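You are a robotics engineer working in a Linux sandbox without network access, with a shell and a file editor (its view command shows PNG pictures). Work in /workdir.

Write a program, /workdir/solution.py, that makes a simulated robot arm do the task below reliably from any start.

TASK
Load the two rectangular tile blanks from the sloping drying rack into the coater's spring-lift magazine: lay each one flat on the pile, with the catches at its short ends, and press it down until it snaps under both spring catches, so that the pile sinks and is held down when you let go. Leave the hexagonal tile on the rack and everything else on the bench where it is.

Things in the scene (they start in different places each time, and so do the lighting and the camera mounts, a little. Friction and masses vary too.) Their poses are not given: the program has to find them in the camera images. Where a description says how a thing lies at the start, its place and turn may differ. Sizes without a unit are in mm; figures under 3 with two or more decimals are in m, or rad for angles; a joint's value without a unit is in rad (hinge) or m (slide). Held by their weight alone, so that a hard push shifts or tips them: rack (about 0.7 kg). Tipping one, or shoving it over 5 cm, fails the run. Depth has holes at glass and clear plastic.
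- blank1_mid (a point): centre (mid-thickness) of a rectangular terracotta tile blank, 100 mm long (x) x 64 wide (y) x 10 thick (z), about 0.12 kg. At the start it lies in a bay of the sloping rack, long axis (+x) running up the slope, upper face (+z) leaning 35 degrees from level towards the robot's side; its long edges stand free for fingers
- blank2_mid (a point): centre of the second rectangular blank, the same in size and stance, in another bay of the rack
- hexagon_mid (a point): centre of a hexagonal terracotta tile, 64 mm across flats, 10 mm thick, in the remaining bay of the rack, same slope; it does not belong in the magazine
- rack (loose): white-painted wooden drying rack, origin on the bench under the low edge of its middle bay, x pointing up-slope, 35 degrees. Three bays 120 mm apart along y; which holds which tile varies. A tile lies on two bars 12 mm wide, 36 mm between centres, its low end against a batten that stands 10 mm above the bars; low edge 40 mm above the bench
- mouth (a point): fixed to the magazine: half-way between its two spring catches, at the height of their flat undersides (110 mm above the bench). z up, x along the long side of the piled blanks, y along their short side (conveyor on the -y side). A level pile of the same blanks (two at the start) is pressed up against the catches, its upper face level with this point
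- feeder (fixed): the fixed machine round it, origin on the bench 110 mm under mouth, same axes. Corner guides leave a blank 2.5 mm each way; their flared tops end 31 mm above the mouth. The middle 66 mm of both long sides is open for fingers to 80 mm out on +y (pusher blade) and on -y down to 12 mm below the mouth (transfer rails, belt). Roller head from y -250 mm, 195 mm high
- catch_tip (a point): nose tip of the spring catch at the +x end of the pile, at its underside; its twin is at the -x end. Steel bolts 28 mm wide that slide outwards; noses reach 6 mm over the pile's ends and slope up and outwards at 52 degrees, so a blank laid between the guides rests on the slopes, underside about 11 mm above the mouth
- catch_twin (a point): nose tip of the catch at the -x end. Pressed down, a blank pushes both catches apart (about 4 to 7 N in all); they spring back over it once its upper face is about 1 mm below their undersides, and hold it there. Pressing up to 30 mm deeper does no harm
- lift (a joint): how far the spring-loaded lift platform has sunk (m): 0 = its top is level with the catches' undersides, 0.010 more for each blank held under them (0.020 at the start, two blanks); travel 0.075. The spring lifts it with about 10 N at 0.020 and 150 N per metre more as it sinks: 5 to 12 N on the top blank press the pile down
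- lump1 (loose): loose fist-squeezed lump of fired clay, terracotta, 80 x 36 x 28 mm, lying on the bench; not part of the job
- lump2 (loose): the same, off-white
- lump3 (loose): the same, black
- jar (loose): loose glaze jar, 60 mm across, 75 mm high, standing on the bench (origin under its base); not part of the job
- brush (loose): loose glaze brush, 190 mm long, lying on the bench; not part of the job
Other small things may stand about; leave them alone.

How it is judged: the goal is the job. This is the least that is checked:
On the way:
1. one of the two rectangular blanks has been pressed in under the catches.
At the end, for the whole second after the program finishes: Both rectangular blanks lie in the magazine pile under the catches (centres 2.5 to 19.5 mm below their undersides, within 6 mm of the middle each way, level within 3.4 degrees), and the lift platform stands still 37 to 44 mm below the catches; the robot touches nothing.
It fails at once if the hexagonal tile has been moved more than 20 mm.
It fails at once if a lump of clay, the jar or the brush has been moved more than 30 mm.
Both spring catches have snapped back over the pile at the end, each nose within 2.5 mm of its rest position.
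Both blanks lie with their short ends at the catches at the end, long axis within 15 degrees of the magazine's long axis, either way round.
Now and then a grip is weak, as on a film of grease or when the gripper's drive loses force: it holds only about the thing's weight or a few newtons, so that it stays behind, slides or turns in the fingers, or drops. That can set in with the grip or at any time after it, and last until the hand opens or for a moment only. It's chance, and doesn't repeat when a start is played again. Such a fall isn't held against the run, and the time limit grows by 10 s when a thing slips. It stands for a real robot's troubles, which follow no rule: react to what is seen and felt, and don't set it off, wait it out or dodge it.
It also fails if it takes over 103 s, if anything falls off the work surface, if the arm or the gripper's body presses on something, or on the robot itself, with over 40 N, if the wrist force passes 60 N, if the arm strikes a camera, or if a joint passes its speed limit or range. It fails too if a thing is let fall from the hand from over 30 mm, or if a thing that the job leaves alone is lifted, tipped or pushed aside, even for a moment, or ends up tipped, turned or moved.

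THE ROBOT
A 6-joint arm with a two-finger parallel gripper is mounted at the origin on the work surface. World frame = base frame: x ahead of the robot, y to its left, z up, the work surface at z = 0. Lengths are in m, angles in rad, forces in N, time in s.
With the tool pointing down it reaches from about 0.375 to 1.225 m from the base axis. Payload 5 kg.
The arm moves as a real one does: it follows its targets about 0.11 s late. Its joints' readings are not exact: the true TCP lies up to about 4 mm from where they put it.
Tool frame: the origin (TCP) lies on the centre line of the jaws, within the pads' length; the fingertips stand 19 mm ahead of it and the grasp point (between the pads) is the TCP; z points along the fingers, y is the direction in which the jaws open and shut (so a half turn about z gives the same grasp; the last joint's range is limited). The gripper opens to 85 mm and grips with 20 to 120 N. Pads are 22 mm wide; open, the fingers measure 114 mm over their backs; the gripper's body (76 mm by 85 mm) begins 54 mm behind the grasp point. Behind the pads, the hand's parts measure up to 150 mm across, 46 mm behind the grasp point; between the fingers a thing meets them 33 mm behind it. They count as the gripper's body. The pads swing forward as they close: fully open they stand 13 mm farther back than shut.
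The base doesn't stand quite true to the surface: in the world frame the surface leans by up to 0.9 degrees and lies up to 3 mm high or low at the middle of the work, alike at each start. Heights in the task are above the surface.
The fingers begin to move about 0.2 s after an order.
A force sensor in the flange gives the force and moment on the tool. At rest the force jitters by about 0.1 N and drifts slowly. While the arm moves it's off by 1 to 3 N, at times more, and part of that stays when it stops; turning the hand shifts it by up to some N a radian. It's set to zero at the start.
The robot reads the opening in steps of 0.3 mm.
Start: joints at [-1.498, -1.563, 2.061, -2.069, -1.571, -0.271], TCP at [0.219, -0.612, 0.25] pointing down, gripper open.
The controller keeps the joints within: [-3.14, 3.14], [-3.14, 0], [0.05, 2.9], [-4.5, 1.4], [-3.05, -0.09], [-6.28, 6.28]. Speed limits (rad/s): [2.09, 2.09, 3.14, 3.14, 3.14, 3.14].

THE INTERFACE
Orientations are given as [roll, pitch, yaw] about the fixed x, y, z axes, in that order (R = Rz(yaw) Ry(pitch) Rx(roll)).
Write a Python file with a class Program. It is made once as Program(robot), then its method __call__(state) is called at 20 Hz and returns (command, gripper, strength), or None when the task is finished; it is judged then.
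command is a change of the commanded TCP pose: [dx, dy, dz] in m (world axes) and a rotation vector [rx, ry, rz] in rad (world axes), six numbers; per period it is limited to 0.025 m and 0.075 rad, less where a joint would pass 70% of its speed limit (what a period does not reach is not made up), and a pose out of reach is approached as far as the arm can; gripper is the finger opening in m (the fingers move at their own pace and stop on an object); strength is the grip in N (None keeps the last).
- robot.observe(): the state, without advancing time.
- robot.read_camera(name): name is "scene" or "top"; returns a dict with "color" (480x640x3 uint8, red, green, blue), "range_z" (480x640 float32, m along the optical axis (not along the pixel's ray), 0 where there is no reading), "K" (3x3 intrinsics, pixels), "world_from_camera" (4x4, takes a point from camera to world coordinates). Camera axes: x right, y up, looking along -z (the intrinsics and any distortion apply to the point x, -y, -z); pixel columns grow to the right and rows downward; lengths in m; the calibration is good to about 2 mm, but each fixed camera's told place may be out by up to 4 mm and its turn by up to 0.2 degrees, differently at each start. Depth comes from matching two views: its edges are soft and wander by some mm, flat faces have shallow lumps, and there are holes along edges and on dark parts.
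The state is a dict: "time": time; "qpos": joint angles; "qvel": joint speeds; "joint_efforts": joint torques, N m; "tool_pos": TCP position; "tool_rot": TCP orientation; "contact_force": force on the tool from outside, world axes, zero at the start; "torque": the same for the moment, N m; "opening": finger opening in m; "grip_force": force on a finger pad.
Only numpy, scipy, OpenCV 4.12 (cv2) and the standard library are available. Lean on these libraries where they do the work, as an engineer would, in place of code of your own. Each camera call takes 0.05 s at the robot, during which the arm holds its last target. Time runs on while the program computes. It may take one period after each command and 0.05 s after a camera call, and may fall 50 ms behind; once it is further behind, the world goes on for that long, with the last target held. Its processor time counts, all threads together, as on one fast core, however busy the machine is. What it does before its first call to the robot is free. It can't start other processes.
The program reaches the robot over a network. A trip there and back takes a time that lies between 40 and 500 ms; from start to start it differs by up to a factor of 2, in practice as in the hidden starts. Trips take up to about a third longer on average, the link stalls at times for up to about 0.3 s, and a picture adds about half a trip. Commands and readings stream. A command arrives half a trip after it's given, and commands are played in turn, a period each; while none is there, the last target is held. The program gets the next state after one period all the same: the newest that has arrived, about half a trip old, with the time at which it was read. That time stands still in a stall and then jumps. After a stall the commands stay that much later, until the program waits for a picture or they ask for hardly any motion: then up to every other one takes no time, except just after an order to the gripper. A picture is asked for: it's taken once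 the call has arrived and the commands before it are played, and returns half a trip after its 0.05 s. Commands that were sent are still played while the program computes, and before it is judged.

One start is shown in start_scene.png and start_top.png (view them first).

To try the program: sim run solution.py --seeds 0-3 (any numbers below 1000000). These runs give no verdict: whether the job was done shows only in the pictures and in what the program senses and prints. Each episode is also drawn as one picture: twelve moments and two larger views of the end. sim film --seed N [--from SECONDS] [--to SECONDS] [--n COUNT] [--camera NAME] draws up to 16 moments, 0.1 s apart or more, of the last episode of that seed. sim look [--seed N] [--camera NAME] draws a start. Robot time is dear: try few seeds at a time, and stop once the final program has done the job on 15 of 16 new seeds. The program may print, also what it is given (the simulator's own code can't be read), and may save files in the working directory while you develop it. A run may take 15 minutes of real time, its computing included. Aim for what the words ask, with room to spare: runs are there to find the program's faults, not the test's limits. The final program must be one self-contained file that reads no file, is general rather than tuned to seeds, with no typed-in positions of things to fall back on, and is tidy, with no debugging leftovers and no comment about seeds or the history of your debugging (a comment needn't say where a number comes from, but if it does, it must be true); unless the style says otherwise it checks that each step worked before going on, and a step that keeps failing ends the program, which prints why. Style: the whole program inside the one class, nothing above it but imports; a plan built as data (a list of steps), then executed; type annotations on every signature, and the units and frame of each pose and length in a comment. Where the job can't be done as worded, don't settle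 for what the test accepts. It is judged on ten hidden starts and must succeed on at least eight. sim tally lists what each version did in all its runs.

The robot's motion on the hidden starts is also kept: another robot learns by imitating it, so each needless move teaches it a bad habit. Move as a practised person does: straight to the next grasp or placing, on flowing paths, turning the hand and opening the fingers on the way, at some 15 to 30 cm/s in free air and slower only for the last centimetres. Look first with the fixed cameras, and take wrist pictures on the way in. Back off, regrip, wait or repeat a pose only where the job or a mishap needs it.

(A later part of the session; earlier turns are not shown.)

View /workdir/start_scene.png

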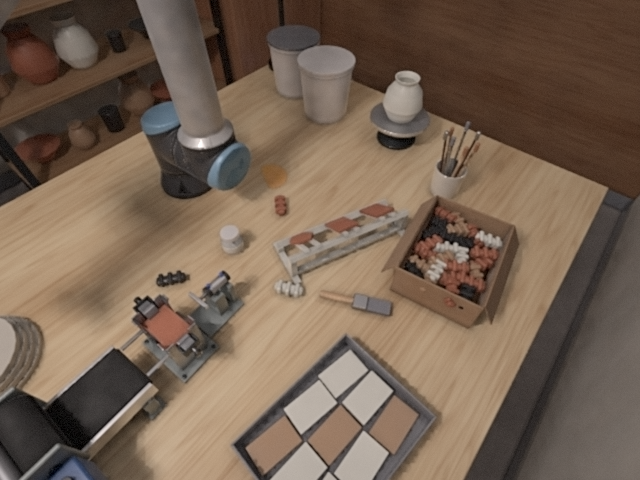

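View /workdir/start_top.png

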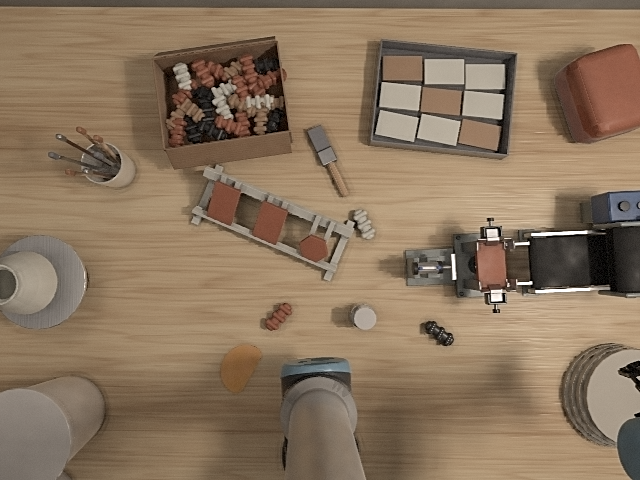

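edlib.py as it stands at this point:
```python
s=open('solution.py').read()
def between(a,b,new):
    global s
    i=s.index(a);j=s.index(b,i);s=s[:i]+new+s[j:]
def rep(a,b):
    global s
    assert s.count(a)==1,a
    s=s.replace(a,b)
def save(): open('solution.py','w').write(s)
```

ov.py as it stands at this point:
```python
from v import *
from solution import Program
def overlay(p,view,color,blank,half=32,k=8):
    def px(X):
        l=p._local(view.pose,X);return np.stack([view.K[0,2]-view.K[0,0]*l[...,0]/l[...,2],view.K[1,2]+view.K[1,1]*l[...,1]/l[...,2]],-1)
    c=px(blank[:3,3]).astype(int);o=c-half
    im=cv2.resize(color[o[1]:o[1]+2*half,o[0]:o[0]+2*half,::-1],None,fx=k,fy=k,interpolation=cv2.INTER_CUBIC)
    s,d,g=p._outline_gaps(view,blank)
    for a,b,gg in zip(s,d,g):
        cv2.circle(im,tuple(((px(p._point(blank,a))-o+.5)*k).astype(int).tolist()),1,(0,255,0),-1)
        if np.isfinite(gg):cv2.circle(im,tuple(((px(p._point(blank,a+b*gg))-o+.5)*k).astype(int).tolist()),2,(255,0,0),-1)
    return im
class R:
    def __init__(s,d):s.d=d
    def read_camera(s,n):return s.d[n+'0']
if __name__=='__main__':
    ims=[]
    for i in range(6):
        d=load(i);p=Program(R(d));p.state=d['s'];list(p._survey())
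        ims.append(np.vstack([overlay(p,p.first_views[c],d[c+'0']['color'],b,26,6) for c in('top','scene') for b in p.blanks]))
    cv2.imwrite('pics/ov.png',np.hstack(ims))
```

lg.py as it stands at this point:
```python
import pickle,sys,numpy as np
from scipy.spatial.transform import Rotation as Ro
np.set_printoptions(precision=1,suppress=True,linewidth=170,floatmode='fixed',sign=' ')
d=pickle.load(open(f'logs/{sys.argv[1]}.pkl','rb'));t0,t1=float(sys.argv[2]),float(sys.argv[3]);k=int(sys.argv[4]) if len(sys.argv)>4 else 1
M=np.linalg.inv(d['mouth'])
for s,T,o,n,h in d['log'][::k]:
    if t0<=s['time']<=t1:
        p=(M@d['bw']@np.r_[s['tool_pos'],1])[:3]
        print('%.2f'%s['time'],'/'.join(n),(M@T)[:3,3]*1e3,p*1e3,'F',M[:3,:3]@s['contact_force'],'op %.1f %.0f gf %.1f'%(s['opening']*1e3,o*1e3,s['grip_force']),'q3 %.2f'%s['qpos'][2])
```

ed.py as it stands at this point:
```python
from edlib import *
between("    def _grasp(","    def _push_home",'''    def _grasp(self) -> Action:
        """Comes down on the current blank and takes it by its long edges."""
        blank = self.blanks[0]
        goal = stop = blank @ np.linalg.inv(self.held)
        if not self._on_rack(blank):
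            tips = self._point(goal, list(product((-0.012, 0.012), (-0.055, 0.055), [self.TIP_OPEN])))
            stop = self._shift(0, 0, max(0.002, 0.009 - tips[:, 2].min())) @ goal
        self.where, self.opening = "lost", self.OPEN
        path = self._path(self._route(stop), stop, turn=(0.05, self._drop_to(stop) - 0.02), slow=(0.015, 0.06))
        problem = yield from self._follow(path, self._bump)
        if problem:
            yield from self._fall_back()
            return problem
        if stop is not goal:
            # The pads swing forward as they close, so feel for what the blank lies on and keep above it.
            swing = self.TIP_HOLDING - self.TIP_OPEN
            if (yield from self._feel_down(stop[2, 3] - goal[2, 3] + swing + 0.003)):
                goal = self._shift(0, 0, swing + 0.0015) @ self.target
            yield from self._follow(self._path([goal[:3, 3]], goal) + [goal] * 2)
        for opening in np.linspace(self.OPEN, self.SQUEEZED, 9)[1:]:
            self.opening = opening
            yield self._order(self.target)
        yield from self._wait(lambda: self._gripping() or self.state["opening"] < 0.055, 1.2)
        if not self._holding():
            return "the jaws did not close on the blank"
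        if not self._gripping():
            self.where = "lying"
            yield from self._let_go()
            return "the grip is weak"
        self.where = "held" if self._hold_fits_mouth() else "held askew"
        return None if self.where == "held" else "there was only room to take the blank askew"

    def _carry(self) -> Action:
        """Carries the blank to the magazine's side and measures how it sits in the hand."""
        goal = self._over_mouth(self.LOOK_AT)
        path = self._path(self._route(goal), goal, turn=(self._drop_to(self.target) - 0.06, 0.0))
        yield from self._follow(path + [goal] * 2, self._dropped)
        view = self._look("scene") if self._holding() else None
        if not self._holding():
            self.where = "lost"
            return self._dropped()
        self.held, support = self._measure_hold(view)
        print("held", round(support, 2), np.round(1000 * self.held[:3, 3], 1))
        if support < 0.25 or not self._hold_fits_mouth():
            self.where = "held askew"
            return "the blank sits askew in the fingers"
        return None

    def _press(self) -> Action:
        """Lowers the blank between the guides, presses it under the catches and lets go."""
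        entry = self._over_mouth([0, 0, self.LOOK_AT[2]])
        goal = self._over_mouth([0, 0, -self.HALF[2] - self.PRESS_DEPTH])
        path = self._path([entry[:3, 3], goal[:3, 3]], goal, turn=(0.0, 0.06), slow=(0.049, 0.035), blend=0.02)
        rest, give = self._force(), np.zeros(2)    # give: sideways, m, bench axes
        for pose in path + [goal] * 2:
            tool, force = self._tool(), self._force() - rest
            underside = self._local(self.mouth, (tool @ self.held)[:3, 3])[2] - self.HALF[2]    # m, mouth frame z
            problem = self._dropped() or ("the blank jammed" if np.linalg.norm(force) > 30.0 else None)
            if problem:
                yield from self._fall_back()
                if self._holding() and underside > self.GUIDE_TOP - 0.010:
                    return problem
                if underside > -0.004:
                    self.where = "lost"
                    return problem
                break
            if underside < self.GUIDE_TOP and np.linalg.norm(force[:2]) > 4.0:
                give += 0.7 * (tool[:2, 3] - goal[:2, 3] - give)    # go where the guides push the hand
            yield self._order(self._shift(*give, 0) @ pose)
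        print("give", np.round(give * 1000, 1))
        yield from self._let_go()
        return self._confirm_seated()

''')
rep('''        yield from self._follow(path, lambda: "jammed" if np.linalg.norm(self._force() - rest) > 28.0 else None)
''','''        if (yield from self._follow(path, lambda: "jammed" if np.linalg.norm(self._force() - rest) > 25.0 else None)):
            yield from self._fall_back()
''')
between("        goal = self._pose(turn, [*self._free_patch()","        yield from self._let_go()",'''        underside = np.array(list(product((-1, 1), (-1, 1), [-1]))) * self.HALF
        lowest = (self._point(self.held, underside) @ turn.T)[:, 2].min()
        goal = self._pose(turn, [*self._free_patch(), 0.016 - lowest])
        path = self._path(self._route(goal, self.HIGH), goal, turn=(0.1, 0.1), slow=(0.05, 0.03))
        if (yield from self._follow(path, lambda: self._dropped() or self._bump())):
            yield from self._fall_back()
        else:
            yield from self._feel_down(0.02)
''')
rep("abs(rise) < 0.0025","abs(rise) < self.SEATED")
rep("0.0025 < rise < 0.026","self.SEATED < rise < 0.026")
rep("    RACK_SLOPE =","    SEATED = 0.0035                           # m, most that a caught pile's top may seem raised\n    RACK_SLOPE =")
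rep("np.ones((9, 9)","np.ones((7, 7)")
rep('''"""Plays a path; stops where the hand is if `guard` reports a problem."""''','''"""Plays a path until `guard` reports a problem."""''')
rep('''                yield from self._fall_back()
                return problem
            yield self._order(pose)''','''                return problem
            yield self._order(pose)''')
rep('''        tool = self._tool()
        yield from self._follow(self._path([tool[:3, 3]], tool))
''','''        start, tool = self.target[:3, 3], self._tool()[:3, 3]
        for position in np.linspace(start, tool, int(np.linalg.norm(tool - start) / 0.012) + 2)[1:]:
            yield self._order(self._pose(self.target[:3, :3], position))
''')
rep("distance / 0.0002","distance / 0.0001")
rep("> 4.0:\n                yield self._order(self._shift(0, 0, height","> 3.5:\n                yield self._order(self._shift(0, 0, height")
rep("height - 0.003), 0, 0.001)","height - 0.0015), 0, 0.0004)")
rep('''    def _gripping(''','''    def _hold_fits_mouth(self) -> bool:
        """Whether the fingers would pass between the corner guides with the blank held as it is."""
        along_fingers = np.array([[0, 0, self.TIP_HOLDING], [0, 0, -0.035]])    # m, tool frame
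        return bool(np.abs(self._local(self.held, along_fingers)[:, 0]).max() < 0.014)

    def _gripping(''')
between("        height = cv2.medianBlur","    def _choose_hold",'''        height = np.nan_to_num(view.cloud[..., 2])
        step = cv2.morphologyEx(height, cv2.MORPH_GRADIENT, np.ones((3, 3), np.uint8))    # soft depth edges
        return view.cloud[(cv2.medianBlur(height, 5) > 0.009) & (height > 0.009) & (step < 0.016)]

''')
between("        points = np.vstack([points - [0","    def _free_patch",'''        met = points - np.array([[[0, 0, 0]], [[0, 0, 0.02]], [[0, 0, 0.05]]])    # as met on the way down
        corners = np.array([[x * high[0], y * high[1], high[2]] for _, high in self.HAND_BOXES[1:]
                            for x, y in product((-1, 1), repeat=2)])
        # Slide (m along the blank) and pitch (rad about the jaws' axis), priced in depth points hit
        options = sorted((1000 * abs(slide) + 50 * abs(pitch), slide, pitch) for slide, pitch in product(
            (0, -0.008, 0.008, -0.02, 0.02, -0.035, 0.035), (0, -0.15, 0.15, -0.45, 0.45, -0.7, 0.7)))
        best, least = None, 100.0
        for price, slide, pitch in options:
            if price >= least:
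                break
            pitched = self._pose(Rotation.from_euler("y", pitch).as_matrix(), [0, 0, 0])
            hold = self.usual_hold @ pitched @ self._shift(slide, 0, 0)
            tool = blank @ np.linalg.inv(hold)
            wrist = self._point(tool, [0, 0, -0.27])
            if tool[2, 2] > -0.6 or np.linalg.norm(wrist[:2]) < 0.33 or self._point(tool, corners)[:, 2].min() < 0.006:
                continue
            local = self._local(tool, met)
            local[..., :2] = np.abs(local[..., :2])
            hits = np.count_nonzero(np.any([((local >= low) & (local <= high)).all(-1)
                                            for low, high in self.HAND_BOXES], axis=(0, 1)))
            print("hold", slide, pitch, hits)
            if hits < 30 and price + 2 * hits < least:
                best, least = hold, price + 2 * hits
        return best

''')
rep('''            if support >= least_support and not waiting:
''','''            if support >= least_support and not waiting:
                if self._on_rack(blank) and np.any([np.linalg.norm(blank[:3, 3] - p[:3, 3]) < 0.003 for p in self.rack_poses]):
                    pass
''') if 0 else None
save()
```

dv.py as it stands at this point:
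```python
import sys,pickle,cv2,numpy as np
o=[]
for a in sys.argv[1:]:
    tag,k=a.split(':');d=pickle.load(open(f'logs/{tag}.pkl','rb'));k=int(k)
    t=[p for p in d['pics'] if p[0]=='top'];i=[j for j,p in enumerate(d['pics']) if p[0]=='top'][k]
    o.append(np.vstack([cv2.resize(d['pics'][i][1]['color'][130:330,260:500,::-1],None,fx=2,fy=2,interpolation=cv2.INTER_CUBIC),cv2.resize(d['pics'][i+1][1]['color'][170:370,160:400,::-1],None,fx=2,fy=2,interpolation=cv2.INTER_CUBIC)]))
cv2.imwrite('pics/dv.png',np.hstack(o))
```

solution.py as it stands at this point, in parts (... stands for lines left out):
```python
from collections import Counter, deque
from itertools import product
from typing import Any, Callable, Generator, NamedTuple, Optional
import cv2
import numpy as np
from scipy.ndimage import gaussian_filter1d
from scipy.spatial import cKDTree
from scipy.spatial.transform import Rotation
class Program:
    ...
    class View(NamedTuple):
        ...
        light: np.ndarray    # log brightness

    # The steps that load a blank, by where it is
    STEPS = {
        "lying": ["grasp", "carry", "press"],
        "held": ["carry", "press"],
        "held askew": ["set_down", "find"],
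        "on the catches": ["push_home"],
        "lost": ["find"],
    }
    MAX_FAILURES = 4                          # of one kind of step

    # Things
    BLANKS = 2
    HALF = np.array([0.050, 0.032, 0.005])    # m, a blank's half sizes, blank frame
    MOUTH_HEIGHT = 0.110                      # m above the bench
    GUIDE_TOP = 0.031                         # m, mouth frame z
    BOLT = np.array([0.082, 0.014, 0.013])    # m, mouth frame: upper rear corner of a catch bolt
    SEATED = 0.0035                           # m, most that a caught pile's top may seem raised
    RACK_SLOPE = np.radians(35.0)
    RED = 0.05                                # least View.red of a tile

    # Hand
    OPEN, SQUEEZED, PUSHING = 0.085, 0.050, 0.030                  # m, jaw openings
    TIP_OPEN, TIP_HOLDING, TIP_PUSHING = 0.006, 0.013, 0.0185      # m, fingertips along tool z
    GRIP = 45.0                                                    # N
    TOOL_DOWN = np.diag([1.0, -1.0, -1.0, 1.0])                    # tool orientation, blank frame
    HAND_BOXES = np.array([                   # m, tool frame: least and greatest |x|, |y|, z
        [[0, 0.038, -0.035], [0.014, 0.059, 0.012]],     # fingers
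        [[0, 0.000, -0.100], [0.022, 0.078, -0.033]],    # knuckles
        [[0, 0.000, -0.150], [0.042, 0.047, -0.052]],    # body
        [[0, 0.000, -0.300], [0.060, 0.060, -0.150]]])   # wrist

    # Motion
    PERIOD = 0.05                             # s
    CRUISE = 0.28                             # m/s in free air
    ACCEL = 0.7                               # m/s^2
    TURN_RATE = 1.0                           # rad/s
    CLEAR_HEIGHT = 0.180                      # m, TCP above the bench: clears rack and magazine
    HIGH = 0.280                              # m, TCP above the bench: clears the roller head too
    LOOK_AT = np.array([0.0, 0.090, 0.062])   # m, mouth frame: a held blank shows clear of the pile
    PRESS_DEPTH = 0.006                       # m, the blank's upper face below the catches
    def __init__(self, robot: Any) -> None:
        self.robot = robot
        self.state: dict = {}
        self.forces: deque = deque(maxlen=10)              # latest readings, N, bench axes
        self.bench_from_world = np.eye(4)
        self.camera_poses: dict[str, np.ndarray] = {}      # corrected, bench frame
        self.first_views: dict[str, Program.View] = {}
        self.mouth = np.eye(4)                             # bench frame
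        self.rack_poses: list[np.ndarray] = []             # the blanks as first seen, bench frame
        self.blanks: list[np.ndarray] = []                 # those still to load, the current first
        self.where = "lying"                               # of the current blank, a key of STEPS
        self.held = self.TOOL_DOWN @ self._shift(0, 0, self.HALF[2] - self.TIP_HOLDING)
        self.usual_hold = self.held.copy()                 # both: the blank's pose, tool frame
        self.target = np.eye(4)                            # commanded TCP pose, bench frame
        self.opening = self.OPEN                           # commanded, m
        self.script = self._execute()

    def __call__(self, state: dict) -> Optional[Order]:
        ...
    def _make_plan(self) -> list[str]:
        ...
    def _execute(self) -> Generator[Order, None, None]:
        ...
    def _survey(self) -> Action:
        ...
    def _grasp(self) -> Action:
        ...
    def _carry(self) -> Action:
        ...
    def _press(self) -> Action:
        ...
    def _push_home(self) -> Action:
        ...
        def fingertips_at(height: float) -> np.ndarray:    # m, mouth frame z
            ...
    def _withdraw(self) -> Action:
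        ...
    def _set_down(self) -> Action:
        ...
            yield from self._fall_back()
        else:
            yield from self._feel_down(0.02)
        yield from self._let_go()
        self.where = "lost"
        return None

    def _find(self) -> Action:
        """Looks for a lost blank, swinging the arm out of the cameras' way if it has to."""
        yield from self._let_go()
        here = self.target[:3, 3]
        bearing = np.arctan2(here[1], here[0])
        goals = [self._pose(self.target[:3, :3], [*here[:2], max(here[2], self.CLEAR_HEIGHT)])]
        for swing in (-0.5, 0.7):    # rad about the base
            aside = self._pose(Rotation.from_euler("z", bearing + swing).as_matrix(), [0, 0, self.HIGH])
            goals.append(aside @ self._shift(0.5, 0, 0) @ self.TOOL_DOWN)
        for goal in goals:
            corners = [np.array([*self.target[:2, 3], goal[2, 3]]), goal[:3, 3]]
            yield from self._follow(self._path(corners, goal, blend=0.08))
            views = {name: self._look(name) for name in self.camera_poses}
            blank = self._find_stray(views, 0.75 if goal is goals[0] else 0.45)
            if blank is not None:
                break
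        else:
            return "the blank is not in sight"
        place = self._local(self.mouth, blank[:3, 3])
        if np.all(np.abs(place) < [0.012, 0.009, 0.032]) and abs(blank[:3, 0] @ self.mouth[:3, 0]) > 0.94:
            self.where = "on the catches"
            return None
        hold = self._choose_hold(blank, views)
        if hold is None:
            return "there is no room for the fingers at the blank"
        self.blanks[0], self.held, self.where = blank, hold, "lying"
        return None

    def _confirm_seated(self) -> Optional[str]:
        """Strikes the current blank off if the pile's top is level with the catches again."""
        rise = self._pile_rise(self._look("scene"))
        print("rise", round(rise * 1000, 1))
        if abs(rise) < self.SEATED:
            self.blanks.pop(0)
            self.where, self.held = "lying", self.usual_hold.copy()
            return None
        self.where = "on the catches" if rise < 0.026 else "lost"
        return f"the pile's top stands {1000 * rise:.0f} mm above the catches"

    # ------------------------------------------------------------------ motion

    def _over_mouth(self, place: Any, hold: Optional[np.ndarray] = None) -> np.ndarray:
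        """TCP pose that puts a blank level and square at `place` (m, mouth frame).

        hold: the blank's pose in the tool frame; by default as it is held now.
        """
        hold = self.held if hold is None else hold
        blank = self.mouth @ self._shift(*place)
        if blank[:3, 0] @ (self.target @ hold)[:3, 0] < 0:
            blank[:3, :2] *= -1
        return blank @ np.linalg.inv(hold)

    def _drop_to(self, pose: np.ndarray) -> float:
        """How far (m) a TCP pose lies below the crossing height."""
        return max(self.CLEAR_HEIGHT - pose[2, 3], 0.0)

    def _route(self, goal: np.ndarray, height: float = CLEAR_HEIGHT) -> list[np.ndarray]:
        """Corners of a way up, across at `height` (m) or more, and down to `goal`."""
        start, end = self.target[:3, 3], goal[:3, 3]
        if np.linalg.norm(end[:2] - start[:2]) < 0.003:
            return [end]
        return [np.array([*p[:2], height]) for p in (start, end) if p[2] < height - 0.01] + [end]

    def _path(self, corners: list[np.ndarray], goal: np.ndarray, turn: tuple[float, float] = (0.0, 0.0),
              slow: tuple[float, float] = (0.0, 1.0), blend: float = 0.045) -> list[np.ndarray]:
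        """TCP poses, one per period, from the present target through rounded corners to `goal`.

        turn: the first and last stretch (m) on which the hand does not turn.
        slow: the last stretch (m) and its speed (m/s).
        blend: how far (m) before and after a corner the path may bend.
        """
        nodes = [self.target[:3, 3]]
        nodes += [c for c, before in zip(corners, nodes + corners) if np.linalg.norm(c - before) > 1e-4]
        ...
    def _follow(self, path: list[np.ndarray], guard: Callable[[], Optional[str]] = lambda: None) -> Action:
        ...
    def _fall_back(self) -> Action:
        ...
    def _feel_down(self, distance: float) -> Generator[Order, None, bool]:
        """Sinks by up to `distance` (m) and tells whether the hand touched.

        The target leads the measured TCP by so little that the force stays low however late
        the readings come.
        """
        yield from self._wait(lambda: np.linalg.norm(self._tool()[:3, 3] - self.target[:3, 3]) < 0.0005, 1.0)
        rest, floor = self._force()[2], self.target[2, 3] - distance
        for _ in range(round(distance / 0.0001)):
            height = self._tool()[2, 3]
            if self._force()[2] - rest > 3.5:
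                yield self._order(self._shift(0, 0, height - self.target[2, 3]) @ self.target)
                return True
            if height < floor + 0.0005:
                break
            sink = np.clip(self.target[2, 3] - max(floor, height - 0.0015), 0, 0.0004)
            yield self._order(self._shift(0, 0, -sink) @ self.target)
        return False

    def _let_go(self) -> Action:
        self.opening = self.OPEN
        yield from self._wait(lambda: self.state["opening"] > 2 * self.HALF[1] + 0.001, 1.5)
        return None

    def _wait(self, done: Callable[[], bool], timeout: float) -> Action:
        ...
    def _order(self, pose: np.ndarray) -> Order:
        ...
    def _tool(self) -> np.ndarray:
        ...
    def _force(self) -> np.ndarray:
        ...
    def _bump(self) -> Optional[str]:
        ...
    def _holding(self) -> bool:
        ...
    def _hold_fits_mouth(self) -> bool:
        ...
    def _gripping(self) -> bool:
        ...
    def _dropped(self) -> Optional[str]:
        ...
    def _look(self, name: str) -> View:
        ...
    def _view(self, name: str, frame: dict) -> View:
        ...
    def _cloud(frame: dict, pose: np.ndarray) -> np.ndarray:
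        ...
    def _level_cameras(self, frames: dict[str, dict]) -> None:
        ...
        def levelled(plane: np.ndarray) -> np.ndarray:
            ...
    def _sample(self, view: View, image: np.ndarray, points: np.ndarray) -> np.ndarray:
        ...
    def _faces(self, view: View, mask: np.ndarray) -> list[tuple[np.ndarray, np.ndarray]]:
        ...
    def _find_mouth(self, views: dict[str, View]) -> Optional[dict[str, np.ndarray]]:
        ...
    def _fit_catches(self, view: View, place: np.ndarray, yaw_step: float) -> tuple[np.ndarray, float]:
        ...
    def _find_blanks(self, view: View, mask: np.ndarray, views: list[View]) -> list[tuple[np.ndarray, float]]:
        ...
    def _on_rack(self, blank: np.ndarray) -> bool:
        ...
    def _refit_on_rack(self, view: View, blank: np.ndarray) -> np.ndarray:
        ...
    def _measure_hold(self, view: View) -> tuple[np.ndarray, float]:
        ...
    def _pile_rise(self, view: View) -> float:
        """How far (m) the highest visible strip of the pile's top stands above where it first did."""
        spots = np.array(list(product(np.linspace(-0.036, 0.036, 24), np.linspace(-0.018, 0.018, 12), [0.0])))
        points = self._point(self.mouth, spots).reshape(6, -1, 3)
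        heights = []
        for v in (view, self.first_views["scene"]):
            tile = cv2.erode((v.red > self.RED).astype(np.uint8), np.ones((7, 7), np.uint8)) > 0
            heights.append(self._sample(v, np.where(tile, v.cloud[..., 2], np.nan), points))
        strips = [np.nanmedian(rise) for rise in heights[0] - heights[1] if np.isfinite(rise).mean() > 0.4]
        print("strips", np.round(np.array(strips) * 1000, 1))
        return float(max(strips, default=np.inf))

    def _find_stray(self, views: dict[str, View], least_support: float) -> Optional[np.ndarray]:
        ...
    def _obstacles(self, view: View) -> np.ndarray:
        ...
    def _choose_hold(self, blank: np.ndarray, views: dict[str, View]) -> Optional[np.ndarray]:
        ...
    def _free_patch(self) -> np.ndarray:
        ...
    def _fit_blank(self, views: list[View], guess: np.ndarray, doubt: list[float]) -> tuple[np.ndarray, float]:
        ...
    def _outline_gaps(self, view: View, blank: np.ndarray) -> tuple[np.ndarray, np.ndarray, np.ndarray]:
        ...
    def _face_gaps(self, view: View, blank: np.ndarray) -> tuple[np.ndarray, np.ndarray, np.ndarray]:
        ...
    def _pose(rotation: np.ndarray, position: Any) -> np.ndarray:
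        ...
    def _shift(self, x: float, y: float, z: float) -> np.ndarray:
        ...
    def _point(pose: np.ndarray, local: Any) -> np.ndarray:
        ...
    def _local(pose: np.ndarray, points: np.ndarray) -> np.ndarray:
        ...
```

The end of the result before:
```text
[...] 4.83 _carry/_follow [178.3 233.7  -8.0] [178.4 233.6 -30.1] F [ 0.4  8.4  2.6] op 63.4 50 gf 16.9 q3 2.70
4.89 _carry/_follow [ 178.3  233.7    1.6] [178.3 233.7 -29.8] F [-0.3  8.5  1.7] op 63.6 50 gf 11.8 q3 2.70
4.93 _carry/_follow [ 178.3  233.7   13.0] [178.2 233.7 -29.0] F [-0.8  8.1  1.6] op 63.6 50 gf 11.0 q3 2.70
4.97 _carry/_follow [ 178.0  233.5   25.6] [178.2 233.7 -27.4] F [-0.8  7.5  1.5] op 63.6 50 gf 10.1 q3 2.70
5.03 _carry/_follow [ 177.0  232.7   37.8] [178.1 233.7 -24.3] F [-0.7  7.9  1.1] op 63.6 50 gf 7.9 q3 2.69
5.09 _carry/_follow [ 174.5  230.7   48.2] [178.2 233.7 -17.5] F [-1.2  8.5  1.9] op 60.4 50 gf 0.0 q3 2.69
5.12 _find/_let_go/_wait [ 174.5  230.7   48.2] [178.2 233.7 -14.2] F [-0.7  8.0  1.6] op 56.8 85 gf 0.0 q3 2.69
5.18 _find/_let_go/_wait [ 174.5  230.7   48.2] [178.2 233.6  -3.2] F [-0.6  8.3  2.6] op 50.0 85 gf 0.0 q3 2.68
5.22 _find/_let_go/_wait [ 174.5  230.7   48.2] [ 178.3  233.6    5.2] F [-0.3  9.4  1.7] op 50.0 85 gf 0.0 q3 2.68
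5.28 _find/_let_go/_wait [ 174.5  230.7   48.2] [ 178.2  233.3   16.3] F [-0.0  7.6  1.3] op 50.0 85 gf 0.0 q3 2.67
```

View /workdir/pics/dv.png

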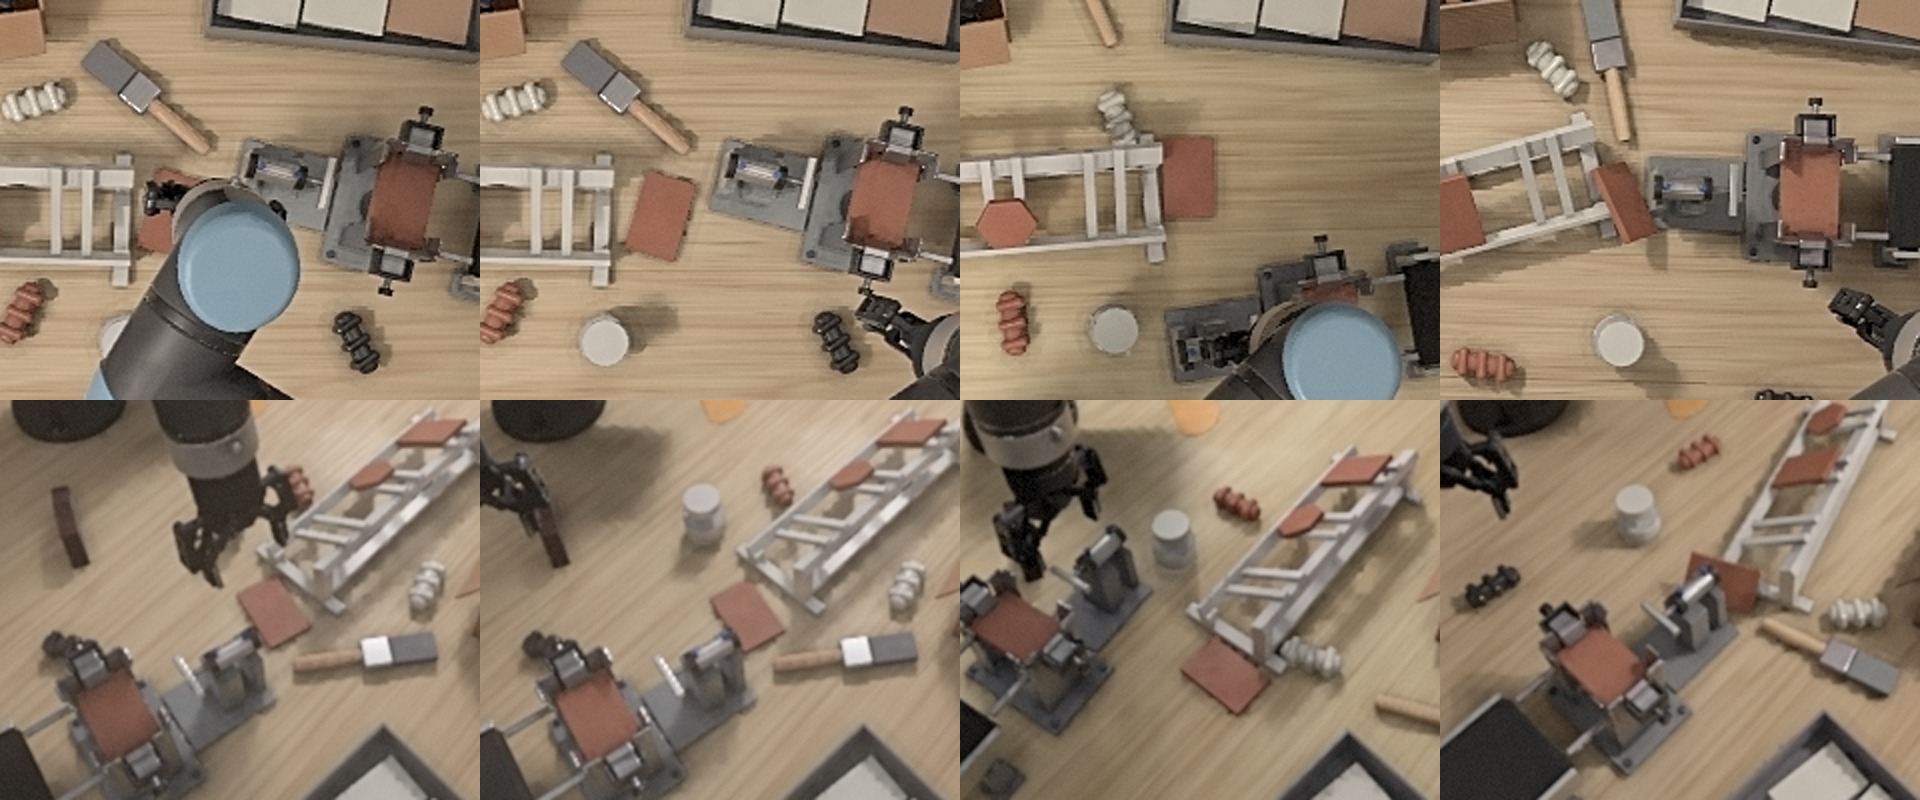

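```bash
cd /workdir; cat > ed.py <<'E'
from edlib import *
rep('''        "on the catches": ["push_home"],
''','''        "on the catches": ["push_home"],
        "hemmed in": ["drag_free", "find"],
''')
rep("MAX_FAILURES = 4 ","MAX_FAILURES = 5 ")
rep("GRIP = 45.0","GRIP = 35.0")
between("    HAND_BOXES =","\n    # Motion",'''    # Boxes round the hand, m, tool frame: greatest |x|, least and greatest |y|, least and greatest z
    BODY = [(0.042, 0.0, 0.047, -0.150, -0.052), (0.060, 0.0, 0.060, -0.300, -0.150)]
    OPEN_HAND = [(0.014, 0.038, 0.059, -0.035, 0.012), (0.022, 0.0, 0.078, -0.100, -0.033)] + BODY
    PUSHING_HAND = [(0.014, 0.0, 0.032, -0.015, 0.016), (0.022, 0.0, 0.070, -0.100, -0.012)] + BODY
''')
rep('''        self.target = np.eye(4)  ''','''        self.drag: tuple = ()                              # TCP poses from and to, bench frame
        self.target = np.eye(4)  ''')
rep("goal = self._shift(0, 0, swing + 0.0015) @ self.target","goal[2, 3] = min(self.target[2, 3] + swing + 0.001, stop[2, 3] + 0.001)")
between("    def _find(self)","    def _confirm_seated",'''    def _find(self) -> Action:
        """Looks for a lost blank: in its bay if the hand is still there, else with the arm swung aside."""
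        self.opening = self.OPEN
        here = self.target[:3, 3]
        if self._on_rack(self.blanks[0]) and np.linalg.norm(here[:2] - self.blanks[0][:2, 3]) < 0.05:
            goal = self._pose(self.target[:3, :3], [*here[:2], self.CLEAR_HEIGHT])
            yield from self._follow(self._path([goal[:3, 3]], goal))
            views = {name: self._look(name) for name in self.camera_poses}
            blank = self._find_stray(views, 0.7)
            if blank is not None and self._on_rack(blank):
                return self._plan_retrieval(blank, views)
        for swing in (-0.5, 0.7):    # rad about the base
            aside = Rotation.from_euler("z", np.arctan2(here[1], here[0]) + swing).as_matrix()
            goal = self._pose(aside, [0, 0, self.HIGH]) @ self._shift(0.5, 0, 0) @ self.TOOL_DOWN
            path = self._path(self._route(goal, self.HIGH), goal, turn=(self._drop_to(self.target), 0.0), blend=0.08)
            yield from self._follow(path)
            views = {name: self._look(name) for name in self.camera_poses}
            blank = self._find_stray(views, 0.45)
            if blank is not None:
                return self._plan_retrieval(blank, views)
        return "the blank is not in sight"

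    def _drag_free(self) -> Action:
        """Slides a hemmed-in blank into the open under the fingertips."""
        start, end = self.drag
        self.where, self.opening = "lost", self.PUSHING
        path = self._path(self._route(start), start, turn=(0.0, self._drop_to(start)), slow=(0.02, 0.04))
        problem = yield from self._follow(path, self._bump)
        if problem:
            yield from self._fall_back()
            return problem
        yield from self._settle()
        rest = self._force()
        if not (yield from self._feel_down(0.025)):
            return "the fingertips did not meet the blank"
        height = self.target[2, 3] - 0.0004
        for pose in self._path([np.array([*end[:2, 3], height])], end, slow=(1.0, 0.04)):
            force = self._force() - rest
            if np.linalg.norm(force) > 28.0:
                yield from self._fall_back()
                return "the blank does not slide"
            height += 6e-6 * (force[2] - 8.0)    # keep about 8 N on it
            yield self._order(self._pose(pose[:3, :3], [*pose[:2, 3], height]))
        goal = self._shift(0, 0, 0.03) @ self.target
        yield from self._follow(self._path([goal[:3, 3]], goal))
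        return None

    def _plan_retrieval(self, blank: np.ndarray, views: dict[str, View]) -> Optional[str]:
        """Decides how to go on with a blank that has been found again."""
        place = self._local(self.mouth, blank[:3, 3])
        if np.all(np.abs(place) < [0.012, 0.009, 0.032]) and abs(blank[:3, 0] @ self.mouth[:3, 0]) > 0.94:
            self.where = "on the catches"
            return None
        points = np.vstack([self._obstacles(view) for view in views.values()])
        points = points[np.linalg.norm(points - blank[:3, 3], axis=1) < 0.25]
        points = points[(np.abs(self._local(blank, points)) > self.HALF + 0.004).any(1)]
        points = points[np.linalg.norm(self._local(self._tool(), points) - [0, 0, -0.1], axis=1) > 0.135]
        hold, hits = self._choose_hold(blank, points)
        self.drag = self._choose_drag(blank, points) if hits > self.STRAY_POINTS and blank[2, 3] < 0.045 else ()
        print("retrieval", hits, np.round(hold[:3, 3], 3), np.round(hold[2, 0], 2), [np.round(p[:3, 3], 3) for p in self.drag])
        if self.drag:
            self.where = "hemmed in"
        elif hits <= 4 * self.STRAY_POINTS:
            self.blanks[0], self.held, self.where = blank, hold, "lying"
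            return None
        return "there is no room for the fingers at the blank"

''')
rep("        yield from self._wait(lambda: np.linalg.norm(self._tool()[:3, 3] - self.target[:3, 3]) < 0.0005, 1.0)\n","        yield from self._settle()\n")
rep("    def _let_go(",'''    def _settle(self) -> Action:
        yield from self._wait(lambda: np.linalg.norm(self._tool()[:3, 3] - self.target[:3, 3]) < 0.0005, 1.0)
        return None

    def _let_go(''')
rep("    RED = 0.05 ","    STRAY_POINTS = 10                         # depth points in the hand's way that may be noise\n    RED = 0.05 ")
rep("> 0.009) & (height > 0.009)","> 0.007) & (height > 0.007)")
rep("        return float(max(strips, default=np.inf))","        return float(max((np.mean(pair) for pair in zip(strips, strips[1:])), default=np.inf))")
rep("highest visible strip","highest visible part")
between("    def _choose_hold","    def _free_patch",'''    def _hits(self, tool: np.ndarray, boxes: list[tuple], points: np.ndarray) -> float:
        """How many of `points` the hand meets on its way down to `tool`; infinite if it cannot go there."""
        corners = [(x * box[0], y * box[2], box[4]) for box in boxes[1:] for x, y in product((-1, 1), repeat=2)]
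        wrist = self._point(tool, [0, 0, -0.27])
        if tool[2, 2] > -0.6 or np.linalg.norm(wrist[:2]) < 0.33 or self._point(tool, corners)[:, 2].min() < 0.006:
            return np.inf
        near = points[np.linalg.norm(points[:, :2] - tool[:2, 3], axis=1) < 0.09 + np.linalg.norm(wrist[:2] - tool[:2, 3])]
        x, y, z = self._local(tool, near[:, None] - np.outer([0, 0.02, 0.05], [0, 0, 1])).T
        met = [(np.abs(x) <= wide) & (np.abs(y) >= inner) & (np.abs(y) <= outer) & (z >= back) & (z <= front)
               for wide, inner, outer, back, front in boxes]
        return float(np.any(met, axis=(0, 1)).sum())

    def _choose_hold(self, blank: np.ndarray, points: np.ndarray) -> tuple[np.ndarray, float]:
        """The hold (blank's pose, tool frame) that best avoids `points` and stays near the usual, and its hits."""
        # Slide (m along the blank) and pitch (rad about the jaws' axis), priced in hits
        options = sorted((500 * abs(slide) + 25 * abs(pitch), slide, pitch) for slide, pitch in product(
            (0, -0.008, 0.008, -0.02, 0.02, -0.035, 0.035), (0, -0.15, 0.15, -0.45, 0.45, -0.7, 0.7)))
        best, least = (self.usual_hold, np.inf), np.inf
        for price, slide, pitch in options:
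            if price >= least:
                break
            pitched = self._pose(Rotation.from_euler("y", pitch).as_matrix(), [0, 0, 0])
            hold = self.usual_hold @ pitched @ self._shift(slide, 0, 0)
            hits = self._hits(blank @ np.linalg.inv(hold), self.OPEN_HAND, points)
            if price + hits < least:
                best, least = (hold, hits), price + hits
        return best

    def _choose_drag(self, blank: np.ndarray, points: np.ndarray) -> tuple:
        """TCP poses just above a blank and at the end of the shortest slide that frees it, or ()."""
        yaw = np.arctan2(blank[1, 0], blank[0, 0])
        flat = self._pose(Rotation.from_euler("z", yaw).as_matrix(), [*blank[:2, 3], self.HALF[2]])
        low = self._local(flat, points[points[:, 2] < 0.03])[:, :2]
        low = low[(np.abs(low) > self.HALF[:2]).any(1)]
        clearance = self.TIP_PUSHING + 0.009 + 0.025 * np.linalg.norm(blank[:2, 2])
        starts = [self._pose(Rotation.from_euler("z", yaw + spin).as_matrix(),
                             self._point(blank, [x, y, self.HALF[2]]) + [0, 0, clearance]) @ self.TOOL_DOWN
                  for spin, x, y in ((np.pi / 2, 0, 0), (0, 0, 0), (np.pi / 2, 0, -0.015), (np.pi / 2, 0, 0.015),
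                                     (0, -0.03, 0), (0, 0.03, 0), (np.pi / 2, -0.025, 0), (np.pi / 2, 0.025, 0))]
        lowered = self._shift(0, 0, -0.009)
        starts = [pose for pose in starts if self._hits(lowered @ pose, self.PUSHING_HAND, points) <= self.STRAY_POINTS]
        for length, heading in product((0.04, 0.06, 0.09, 0.12), np.arange(16) * np.pi / 8):
            slide = length * np.array([np.cos(heading), np.sin(heading)])    # m, blank frame
            swept = np.abs(low - np.linspace(0, slide, 6)[:, None]) < self.HALF[:2]
            moved = flat @ self._shift(*slide, 0)
            if (swept.all(-1).any(0).sum() > 2 * self.STRAY_POINTS
                    or any(self._hits(moved @ self._shift(0, y, 0) @ np.linalg.inv(self.usual_hold), self.OPEN_HAND, points)
                           > self.STRAY_POINTS / 2 for y in (-0.006, 0.006))):
                continue
            way = moved[:3, 3] - flat[:3, 3]
            for start in starts:
                if all(self._hits(self._shift(*share * way) @ lowered @ start, self.PUSHING_HAND, points)
                       <= self.STRAY_POINTS for share in (0.5, 1.0)):
                    return start, self._shift(*way) @ start
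        return ()

''')
save()
E
python3 ed.py
cat > rt.py <<'E'
import sys,time
from ov import *
for a in sys.argv[1:]:
    tag,k=a.split(':');d=pickle.load(open(f'logs/{tag}.pkl','rb'));k=int(k)
    class RR:
        def read_camera(s,n): return d['pics'][0 if n=='top' else 1][1]
    p=Program(RR());p.state=d['pics'][1][2];list(p._survey())
    i=[j for j,q in enumerate(d['pics']) if q[0]=='top'][k];p.state=d['pics'][i+1][2]
    t=time.process_time();views={q[0]:p._view(q[0],q[1]) for q in d['pics'][i:i+2]}
    b=p._find_stray(views,.45);print(a,p._plan_retrieval(b,views),time.process_time()-t)
E
OMP_NUM_THREADS=1 python3 rt.py 554_329:1 554_329:3 404_288:1 404_288:-1 557_268:-1 537_276:-1; python3 lg.py 554_329 22 23.6 2| cut -c1-130
```

```text
stray [ 0.548 -0.077  0.004] [-0.01  0.05  1.  ] 0.7972972972972973
retrieval 7.0 [-0.018  0.    -0.001] 0.43 []
554_329:1 None 0.11222323499999998
stray [ 0.545 -0.086  0.004] [-0.03  0.01  1.  ] 0.9594594594594594
retrieval 0.0 [0.    0.    0.008] 0.15 []
554_329:3 None 0.05981702200000005
stray [ 0.558 -0.038  0.073] [-0.57 -0.03  0.82] 0.972972972972973
retrieval 0.0 [0.    0.    0.008] 0.0 []
404_288:1 None 0.07376409699999997
stray [ 0.593 -0.142  0.004] [-0.01 -0.    1.  ] 1.0
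retrieval 88.0 [-0.007  0.     0.005] 0.43 []
404_288:-1 there is no room for the fingers at the blank 0.186018601
stray [ 0.546 -0.06   0.032] [ 0.39 -0.61  0.68] 0.972972972972973
retrieval 543.0 [0.02  0.    0.011] 0.15 [array([ 0.544, -0.053,  0.092]), array([ 0.464, -0.093,  0.092])]
557_268:-1 there is no room for the fingers at the blank 0.11150001200000004
stray [ 0.485 -0.113  0.009] [-0.1   0.03  0.99] 1.0
retrieval 0.0 [0.    0.    0.008] 0.0 []
537_276:-1 None 0.04927929800000008
22.01 _grasp/_feel_down [ -69.4  234.0 -106.0] [ -69.4  234.0 -104.5] F [-8.2 -4.4 -0.9] op 84.9 85 gf 0.0 q3 2.52
22.12 _grasp/_feel_down [ -69.4  234.0 -104.9] [ -69.3  234.0 -104.9] F [-10.5  -4.6   5.6] op 85.1 85 gf 3.3 q3 2.52
22.15 _grasp/_follow [ -69.4  234.0 -103.5] [ -69.2  234.0 -105.0] F [-13.6  -4.1  10.1] op 85.1 85 gf 5.7 q3 2.52
22.15 _grasp/_follow [-69.4 234.0 -98.6] [ -69.2  234.0 -105.0] F [-13.6  -4.1  10.1] op 85.1 85 gf 5.7 q3 2.52
22.39 _grasp/_follow [-69.4 234.0 -96.4] [ -69.1  233.9 -105.5] F [-27.8  -3.4  38.1] op 85.1 85 gf 19.6 q3 2.52
22.52 _grasp/_follow [-69.4 234.0 -96.4] [ -69.2  234.0 -105.2] F [-19.4  -3.4  19.8] op 85.1 85 gf 10.4 q3 2.52
22.59 _grasp [-69.4 234.0 -96.4] [ -69.3  234.0 -104.7] F [-9.1 -4.8  0.4] op 85.1 76 gf 0.7 q3 2.52
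22.71 _grasp [-69.4 234.0 -96.4] [ -69.4  234.0 -101.7] F [-7.5 -4.4 -1.8] op 85.1 68 gf 0.0 q3 2.52
22.81 _grasp [-69.4 234.0 -96.4] [-69.3 234.0 -98.1] F [-8.5 -4.6 -1.6] op 85.1 59 gf 0.0 q3 2.52
22.90 _grasp [-69.4 234.0 -96.4] [-69.3 233.9 -96.7] F [-8.2 -4.4 -1.7] op 85.1 50 gf 0.0 q3 2.52
22.99 _grasp/_wait [-69.4 234.0 -96.4] [-69.3 234.0 -96.4] F [-8.3 -4.4 -1.9] op 85.1 50 gf 0.0 q3 2.52
23.09 _grasp/_wait [-69.4 234.0 -96.4] [-69.3 234.0 -96.4] F [-7.8 -4.7 -2.0] op 79.4 50 gf 0.0 q3 2.52
23.22 _grasp/_wait [-69.4 234.0 -96.4] [-69.3 234.0 -96.4] F [-8.2 -4.5 -2.0] op 68.0 50 gf 0.0 q3 2.52
23.31 _carry/_follow [-69.4 234.0 -96.1] [-69.1 233.9 -96.1] F [-16.8  -2.7  18.3] op 62.6 50 gf 43.7 q3 2.52
23.42 _carry/_follow [-69.4 234.0 -92.3] [-69.1 233.9 -96.0] F [-14.8  -3.6  13.4] op 62.6 50 gf 45.0 q3 2.52
23.51 _carry/_follow [-69.4 234.0 -81.9] [-69.1 233.9 -96.0] F [-14.4  -3.7  13.5] op 62.6 50 gf 45.0 q3 2.52
```

```bash
cd /workdir; cat > ed.py <<'E'
from edlib import *
between("        starts = [self._pose(Rot","        lowered =",'''        # Turn of the hand (rad) and where it presses (m), blank frame, the middle first
        spots = [*product([np.pi / 2], (0, -0.025, 0.025), (0, -0.02, 0.02)), *product([0], (0, -0.035, 0.035), [0])]
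        starts = [self._pose(Rotation.from_euler("z", yaw + spin).as_matrix(),
                             self._point(blank, [x, y, self.HALF[2]]) + [0, 0, clearance]) @ self.TOOL_DOWN
                  for spin, x, y in sorted(spots, key=lambda spot: np.hypot(*spot[1:]))]
''')
rep("height - 0.0015), 0, 0.0004)","height - 0.001), 0, 0.0004)")
rep("distance / 0.0001","distance / 0.00008")
rep("self.target[2, 3] - 0.0004","self.target[2, 3] - 0.0002")
rep("6e-6","4e-6")
save()
E
python3 ed.py; sed 's/^        starts = \[pose for pose in starts/        print([self._hits(lowered @ pose, self.PUSHING_HAND, points) for pose in starts])\n&/' solution.py > tmp_s.py; sed 's/^from ov import \*/from ov import *\nfrom tmp_s import Program/' rt.py > rt2.py; OMP_NUM_THREADS=1 python3 rt2.py 404_288:-1 557_268:-1
```

```text
stray [ 0.593 -0.142  0.004] [-0.01 -0.    1.  ] 1.0
[55.0, 103.0, 22.0, 113.0, 33.0, 42.0, 18.0, 62.0, 17.0, 118.0, 17.0, 154.0]
retrieval 88.0 [-0.007  0.     0.005] 0.43 []
404_288:-1 there is no room for the fingers at the blank 0.188726722
stray [ 0.546 -0.06   0.032] [ 0.39 -0.61  0.68] 0.972972972972973
[14.0, 196.0, 83.0, 0.0, 6.0, 56.0, 60.0, 0.0, 121.0, 1.0, 79.0, 0.0]
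retrieval 543.0 [0.02  0.    0.011] 0.15 [array([ 0.543, -0.05 ,  0.096]), array([ 0.462, -0.089,  0.096])]
557_268:-1 there is no room for the fingers at the blank 0.107673091
```

```bash
cd /workdir; cat > ed.py <<'E'
from edlib import *
between("        # Turn of the hand (rad)","        lowered =",'''        # The hand's turn from the blank's axes (rad) and where it presses (m, blank frame), the middle first
        spots = [*product([np.pi / 2], (0, -0.025, 0.025), (0, -0.018, 0.018)), *product([0], (0, -0.035, 0.035), [0])]
        spots.sort(key=lambda spot: np.hypot(*spot[1:]))
        starts = [self._pose(Rotation.from_euler("yz", [lean, yaw + spin]).as_matrix(), [0, 0, 0]) @ self.TOOL_DOWN
                  @ self._shift(0, 0, -self.TIP_PUSHING) for spin, _, _ in spots for lean in (0, -0.3, 0.3)]
''')
between("        starts = [self._pose(Rotation.from_euler(\"yz\", [lean","        starts = [pose for",'''        gap = 0.011 + 0.025 * np.linalg.norm(blank[:2, 2])    # m, fingertips above the blank
        starts = [self._pose(Rotation.from_euler("yz", [lean, yaw + spin]).as_matrix(),
                             self._point(blank, [x, y, self.HALF[2]]) + [0, 0, gap])
                  @ self.TOOL_DOWN @ self._shift(0, 0, -self.TIP_PUSHING)
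                  for (spin, x, y), lean in product(spots, (0, -0.3, 0.3))]
        lowered = self._shift(0, 0, -0.009)
''')
rep("        clearance = self.TIP_PUSHING + 0.009 + 0.025 * np.linalg.norm(blank[:2, 2])\n","")
rep("        yaw = np.arctan2(blank[1, 0], blank[0, 0])\n        flat","        yaw = np.arctan2(blank[1, 0], blank[0, 0])\n        flat")
save()
E
python3 ed.py;  OMP_NUM_THREADS=1 python3 rt.py 404_288:-1 557_268:-1; sed -i '/print("hold"/d' solution.py; cat solution.py devtail.py inj.py > devi.py; sim run devi.py --seeds 1,3,4,5 | grep -v strips
```

```text
stray [ 0.593 -0.142  0.004] [-0.01 -0.    1.  ] 1.0
retrieval 88.0 [-0.007  0.     0.005] 0.43 [array([ 0.568, -0.165,  0.038]), array([ 0.623, -0.189,  0.038])]
404_288:-1 there is no room for the fingers at the blank 0.15868665999999998
stray [ 0.546 -0.06   0.032] [ 0.39 -0.61  0.68] 0.972972972972973
retrieval 543.0 [0.02  0.    0.011] 0.15 [array([ 0.548, -0.063,  0.083]), array([ 0.467, -0.103,  0.083])]
557_268:-1 there is no room for the fingers at the blank 0.11552590400000007
seed 1: stopped at 12.22 s: the arm or the gripper's body pressed on something with over 40 N (gripper body on feeder_c41) (12.22 s, 0.24 s of it while the program computed)
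  peaks (forces smoothed over 0.04 s; joint_speed as a share of its limit): {'wrist_N': 68.35, 'joint_speed': 0.43}
  printed:
    inject 5.5917 0.4534399695482885
    6.0 s, carry: the blank has left the fingers
    stray [ 0.461 -0.076  0.009] [0.06 0.02 1.  ] 0.9864864864864865
    retrieval 27.0 [0.035 0.    0.008] 0.0 []
    log 404_288
seed 3: ran (68.6 s, 0.92 s of it while the program computed)
  peaks (forces smoothed over 0.04 s; joint_speed as a share of its limit): {'wrist_N': 12.29, 'joint_speed': 0.37}
  printed:
    inject 5.2417 0.9297305240392825
    5.6 s, carry: the blank has left the fingers
    stray [ 0.548 -0.055  0.033] [ 0.15 -0.87  0.48] 0.7432432432432432
    retrieval inf [0.    0.    0.008] 0.0 [array([ 0.549, -0.059,  0.087]), array([ 0.49 , -0.069,  0.087])]
    7.9 s, find: there is no room for the fingers at the blank
    stray [ 0.505 -0.063  0.03 ] [-0.07 -0.75  0.66] 0.9324324324324325
    retrieval inf [0.    0.    0.008] 0.0 [array([ 0.505, -0.066,  0.081]), array([0.445, 0.001, 0.081])]
    24.4 s, find: there is no room for the fingers at the blank
    stray [ 0.485 -0.029  0.015] [-0.37 -0.04  0.93] 0.9864864864864865
    retrieval 4.0 [-0.032  0.     0.023] -0.43 []
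    49.6 s, grasp: the jaws did not close on the blank
    stray [ 0.488 -0.02   0.016] [-0.15  0.19  0.97] 0.9459459459459459
    retrieval 46.0 [-0.035  0.     0.013] -0.15 [array([ 0.487, -0.019,  0.056]), array([0.427, 0.048, 0.056])]
    52.2 s, find: there is no room for the fingers at the blank
    stray [ 0.483 -0.011  0.014] [-0.09  0.18  0.98] 0.9324324324324325
    retrieval 68.0 [-0.02   0.     0.011] -0.15 []
    65.1 s, find: there is no room for the fingers at the blank
    stray [0.526 0.152 0.073] [-0.53 -0.19  0.83] 0.972972972972973
    stray [ 0.484 -0.011  0.015] [-0.1   0.17  0.98] 0.9324324324324325
    retrieval 88.0 [-0.02   0.     0.008] 0.0 [array([ 0.483, -0.01 ,  0.054]), array([ 0.5  , -0.068,  0.054])]
    67.0 s, find: there is no room for the fingers at the blank
    Giving up: 'find' keeps failing.
    log 557_268
seed 4: ran (55.8 s, 0.33 s of it while the program computed)
  peaks (forces smoothed over 0.04 s; joint_speed as a share of its limit): {'wrist_N': 23.1, 'joint_speed': 0.35}
  printed:
    inject 6.2833 0.8425990139559982
    6.9 s, carry: the blank has left the fingers
    stray [0.568 0.083 0.005] [-0.01  0.05  1.  ] 1.0
    retrieval 2.0 [-0.02   0.     0.008] 0.0 []
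    17.0 s, grasp: there was only room to take the blank askew
    stray [0.568 0.08  0.004] [-0.    0.05  1.  ] 1.0
    retrieval 1.0 [-0.02   0.     0.008] 0.0 []
    27.7 s, grasp: there was only room to take the blank askew
    log 527_173
    stray [0.567 0.077 0.005] [-0.01  0.06  1.  ] 1.0
    retrieval 1.0 [-0.008  0.     0.008] 0.0 []
    pitch 0.4
    held 0.55 [-10.8   2.5  11.5]
    give [0. 0.]
    rise -1.0
    pitch 1.1
    held 0.59 [-5.2  3.4  9.2]
    give [0. 0.]
    rise -0.3
    rise -0.3
    Both blanks are held under the catches.
    log 527_173
seed 5: stopped at 58.11 s: the force at the wrist passed 60 N (58.11 s, 0.42 s of it while the program computed)
  peaks (forces smoothed over 0.04 s; joint_speed as a share of its limit): {'wrist_N': 61.91, 'joint_speed': 0.4}
  printed:
    inject 6.3583 0.5906436677750281
    6.9 s, carry: the blank has left the fingers
    stray [ 0.466 -0.123  0.004] [0.02 0.03 1.  ] 1.0
    retrieval 6.0 [-0.02   0.     0.008] 0.0 []
    15.2 s, grasp: there was only room to take the blank askew
    log 437_346
    stray [ 0.465 -0.128  0.004] [-0.01  0.01  1.  ] 1.0
    retrieval 0.0 [-0.035  0.     0.008] 0.0 []
    log 437_346
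    25.9 s, grasp: there was only room to take the blank askew
    stray [ 0.465 -0.133  0.004] [0.   0.03 1.  ] 0.972972972972973
    retrieval 0.0 [-0.035  0.     0.008] 0.0 []
    log 437_346
    36.5 s, grasp: there was only room to take the blank askew
    stray [ 0.464 -0.136  0.004] [-0.01  0.03  1.  ] 0.918918918918919
    retrieval 2.0 [-0.035  0.     0.008] 0.0 []
    log 437_346
    47.3 s, grasp: there was only room to take the blank askew
    stray [ 0.464 -0.138  0.004] [-0.01  0.02  1.  ] 0.8783783783783784
    retrieval 1.0 [-0.035  0.     0.013] -0.15 []
seed 1 drawn, picture: /workdir/pics/film_20_1.png
seed 3 drawn, picture: /workdir/pics/film_20_3.png
seed 4 drawn, picture: /workdir/pics/film_20_4.png
seed 5 drawn, picture: /workdir/pics/film_20_5.png
4 run
```

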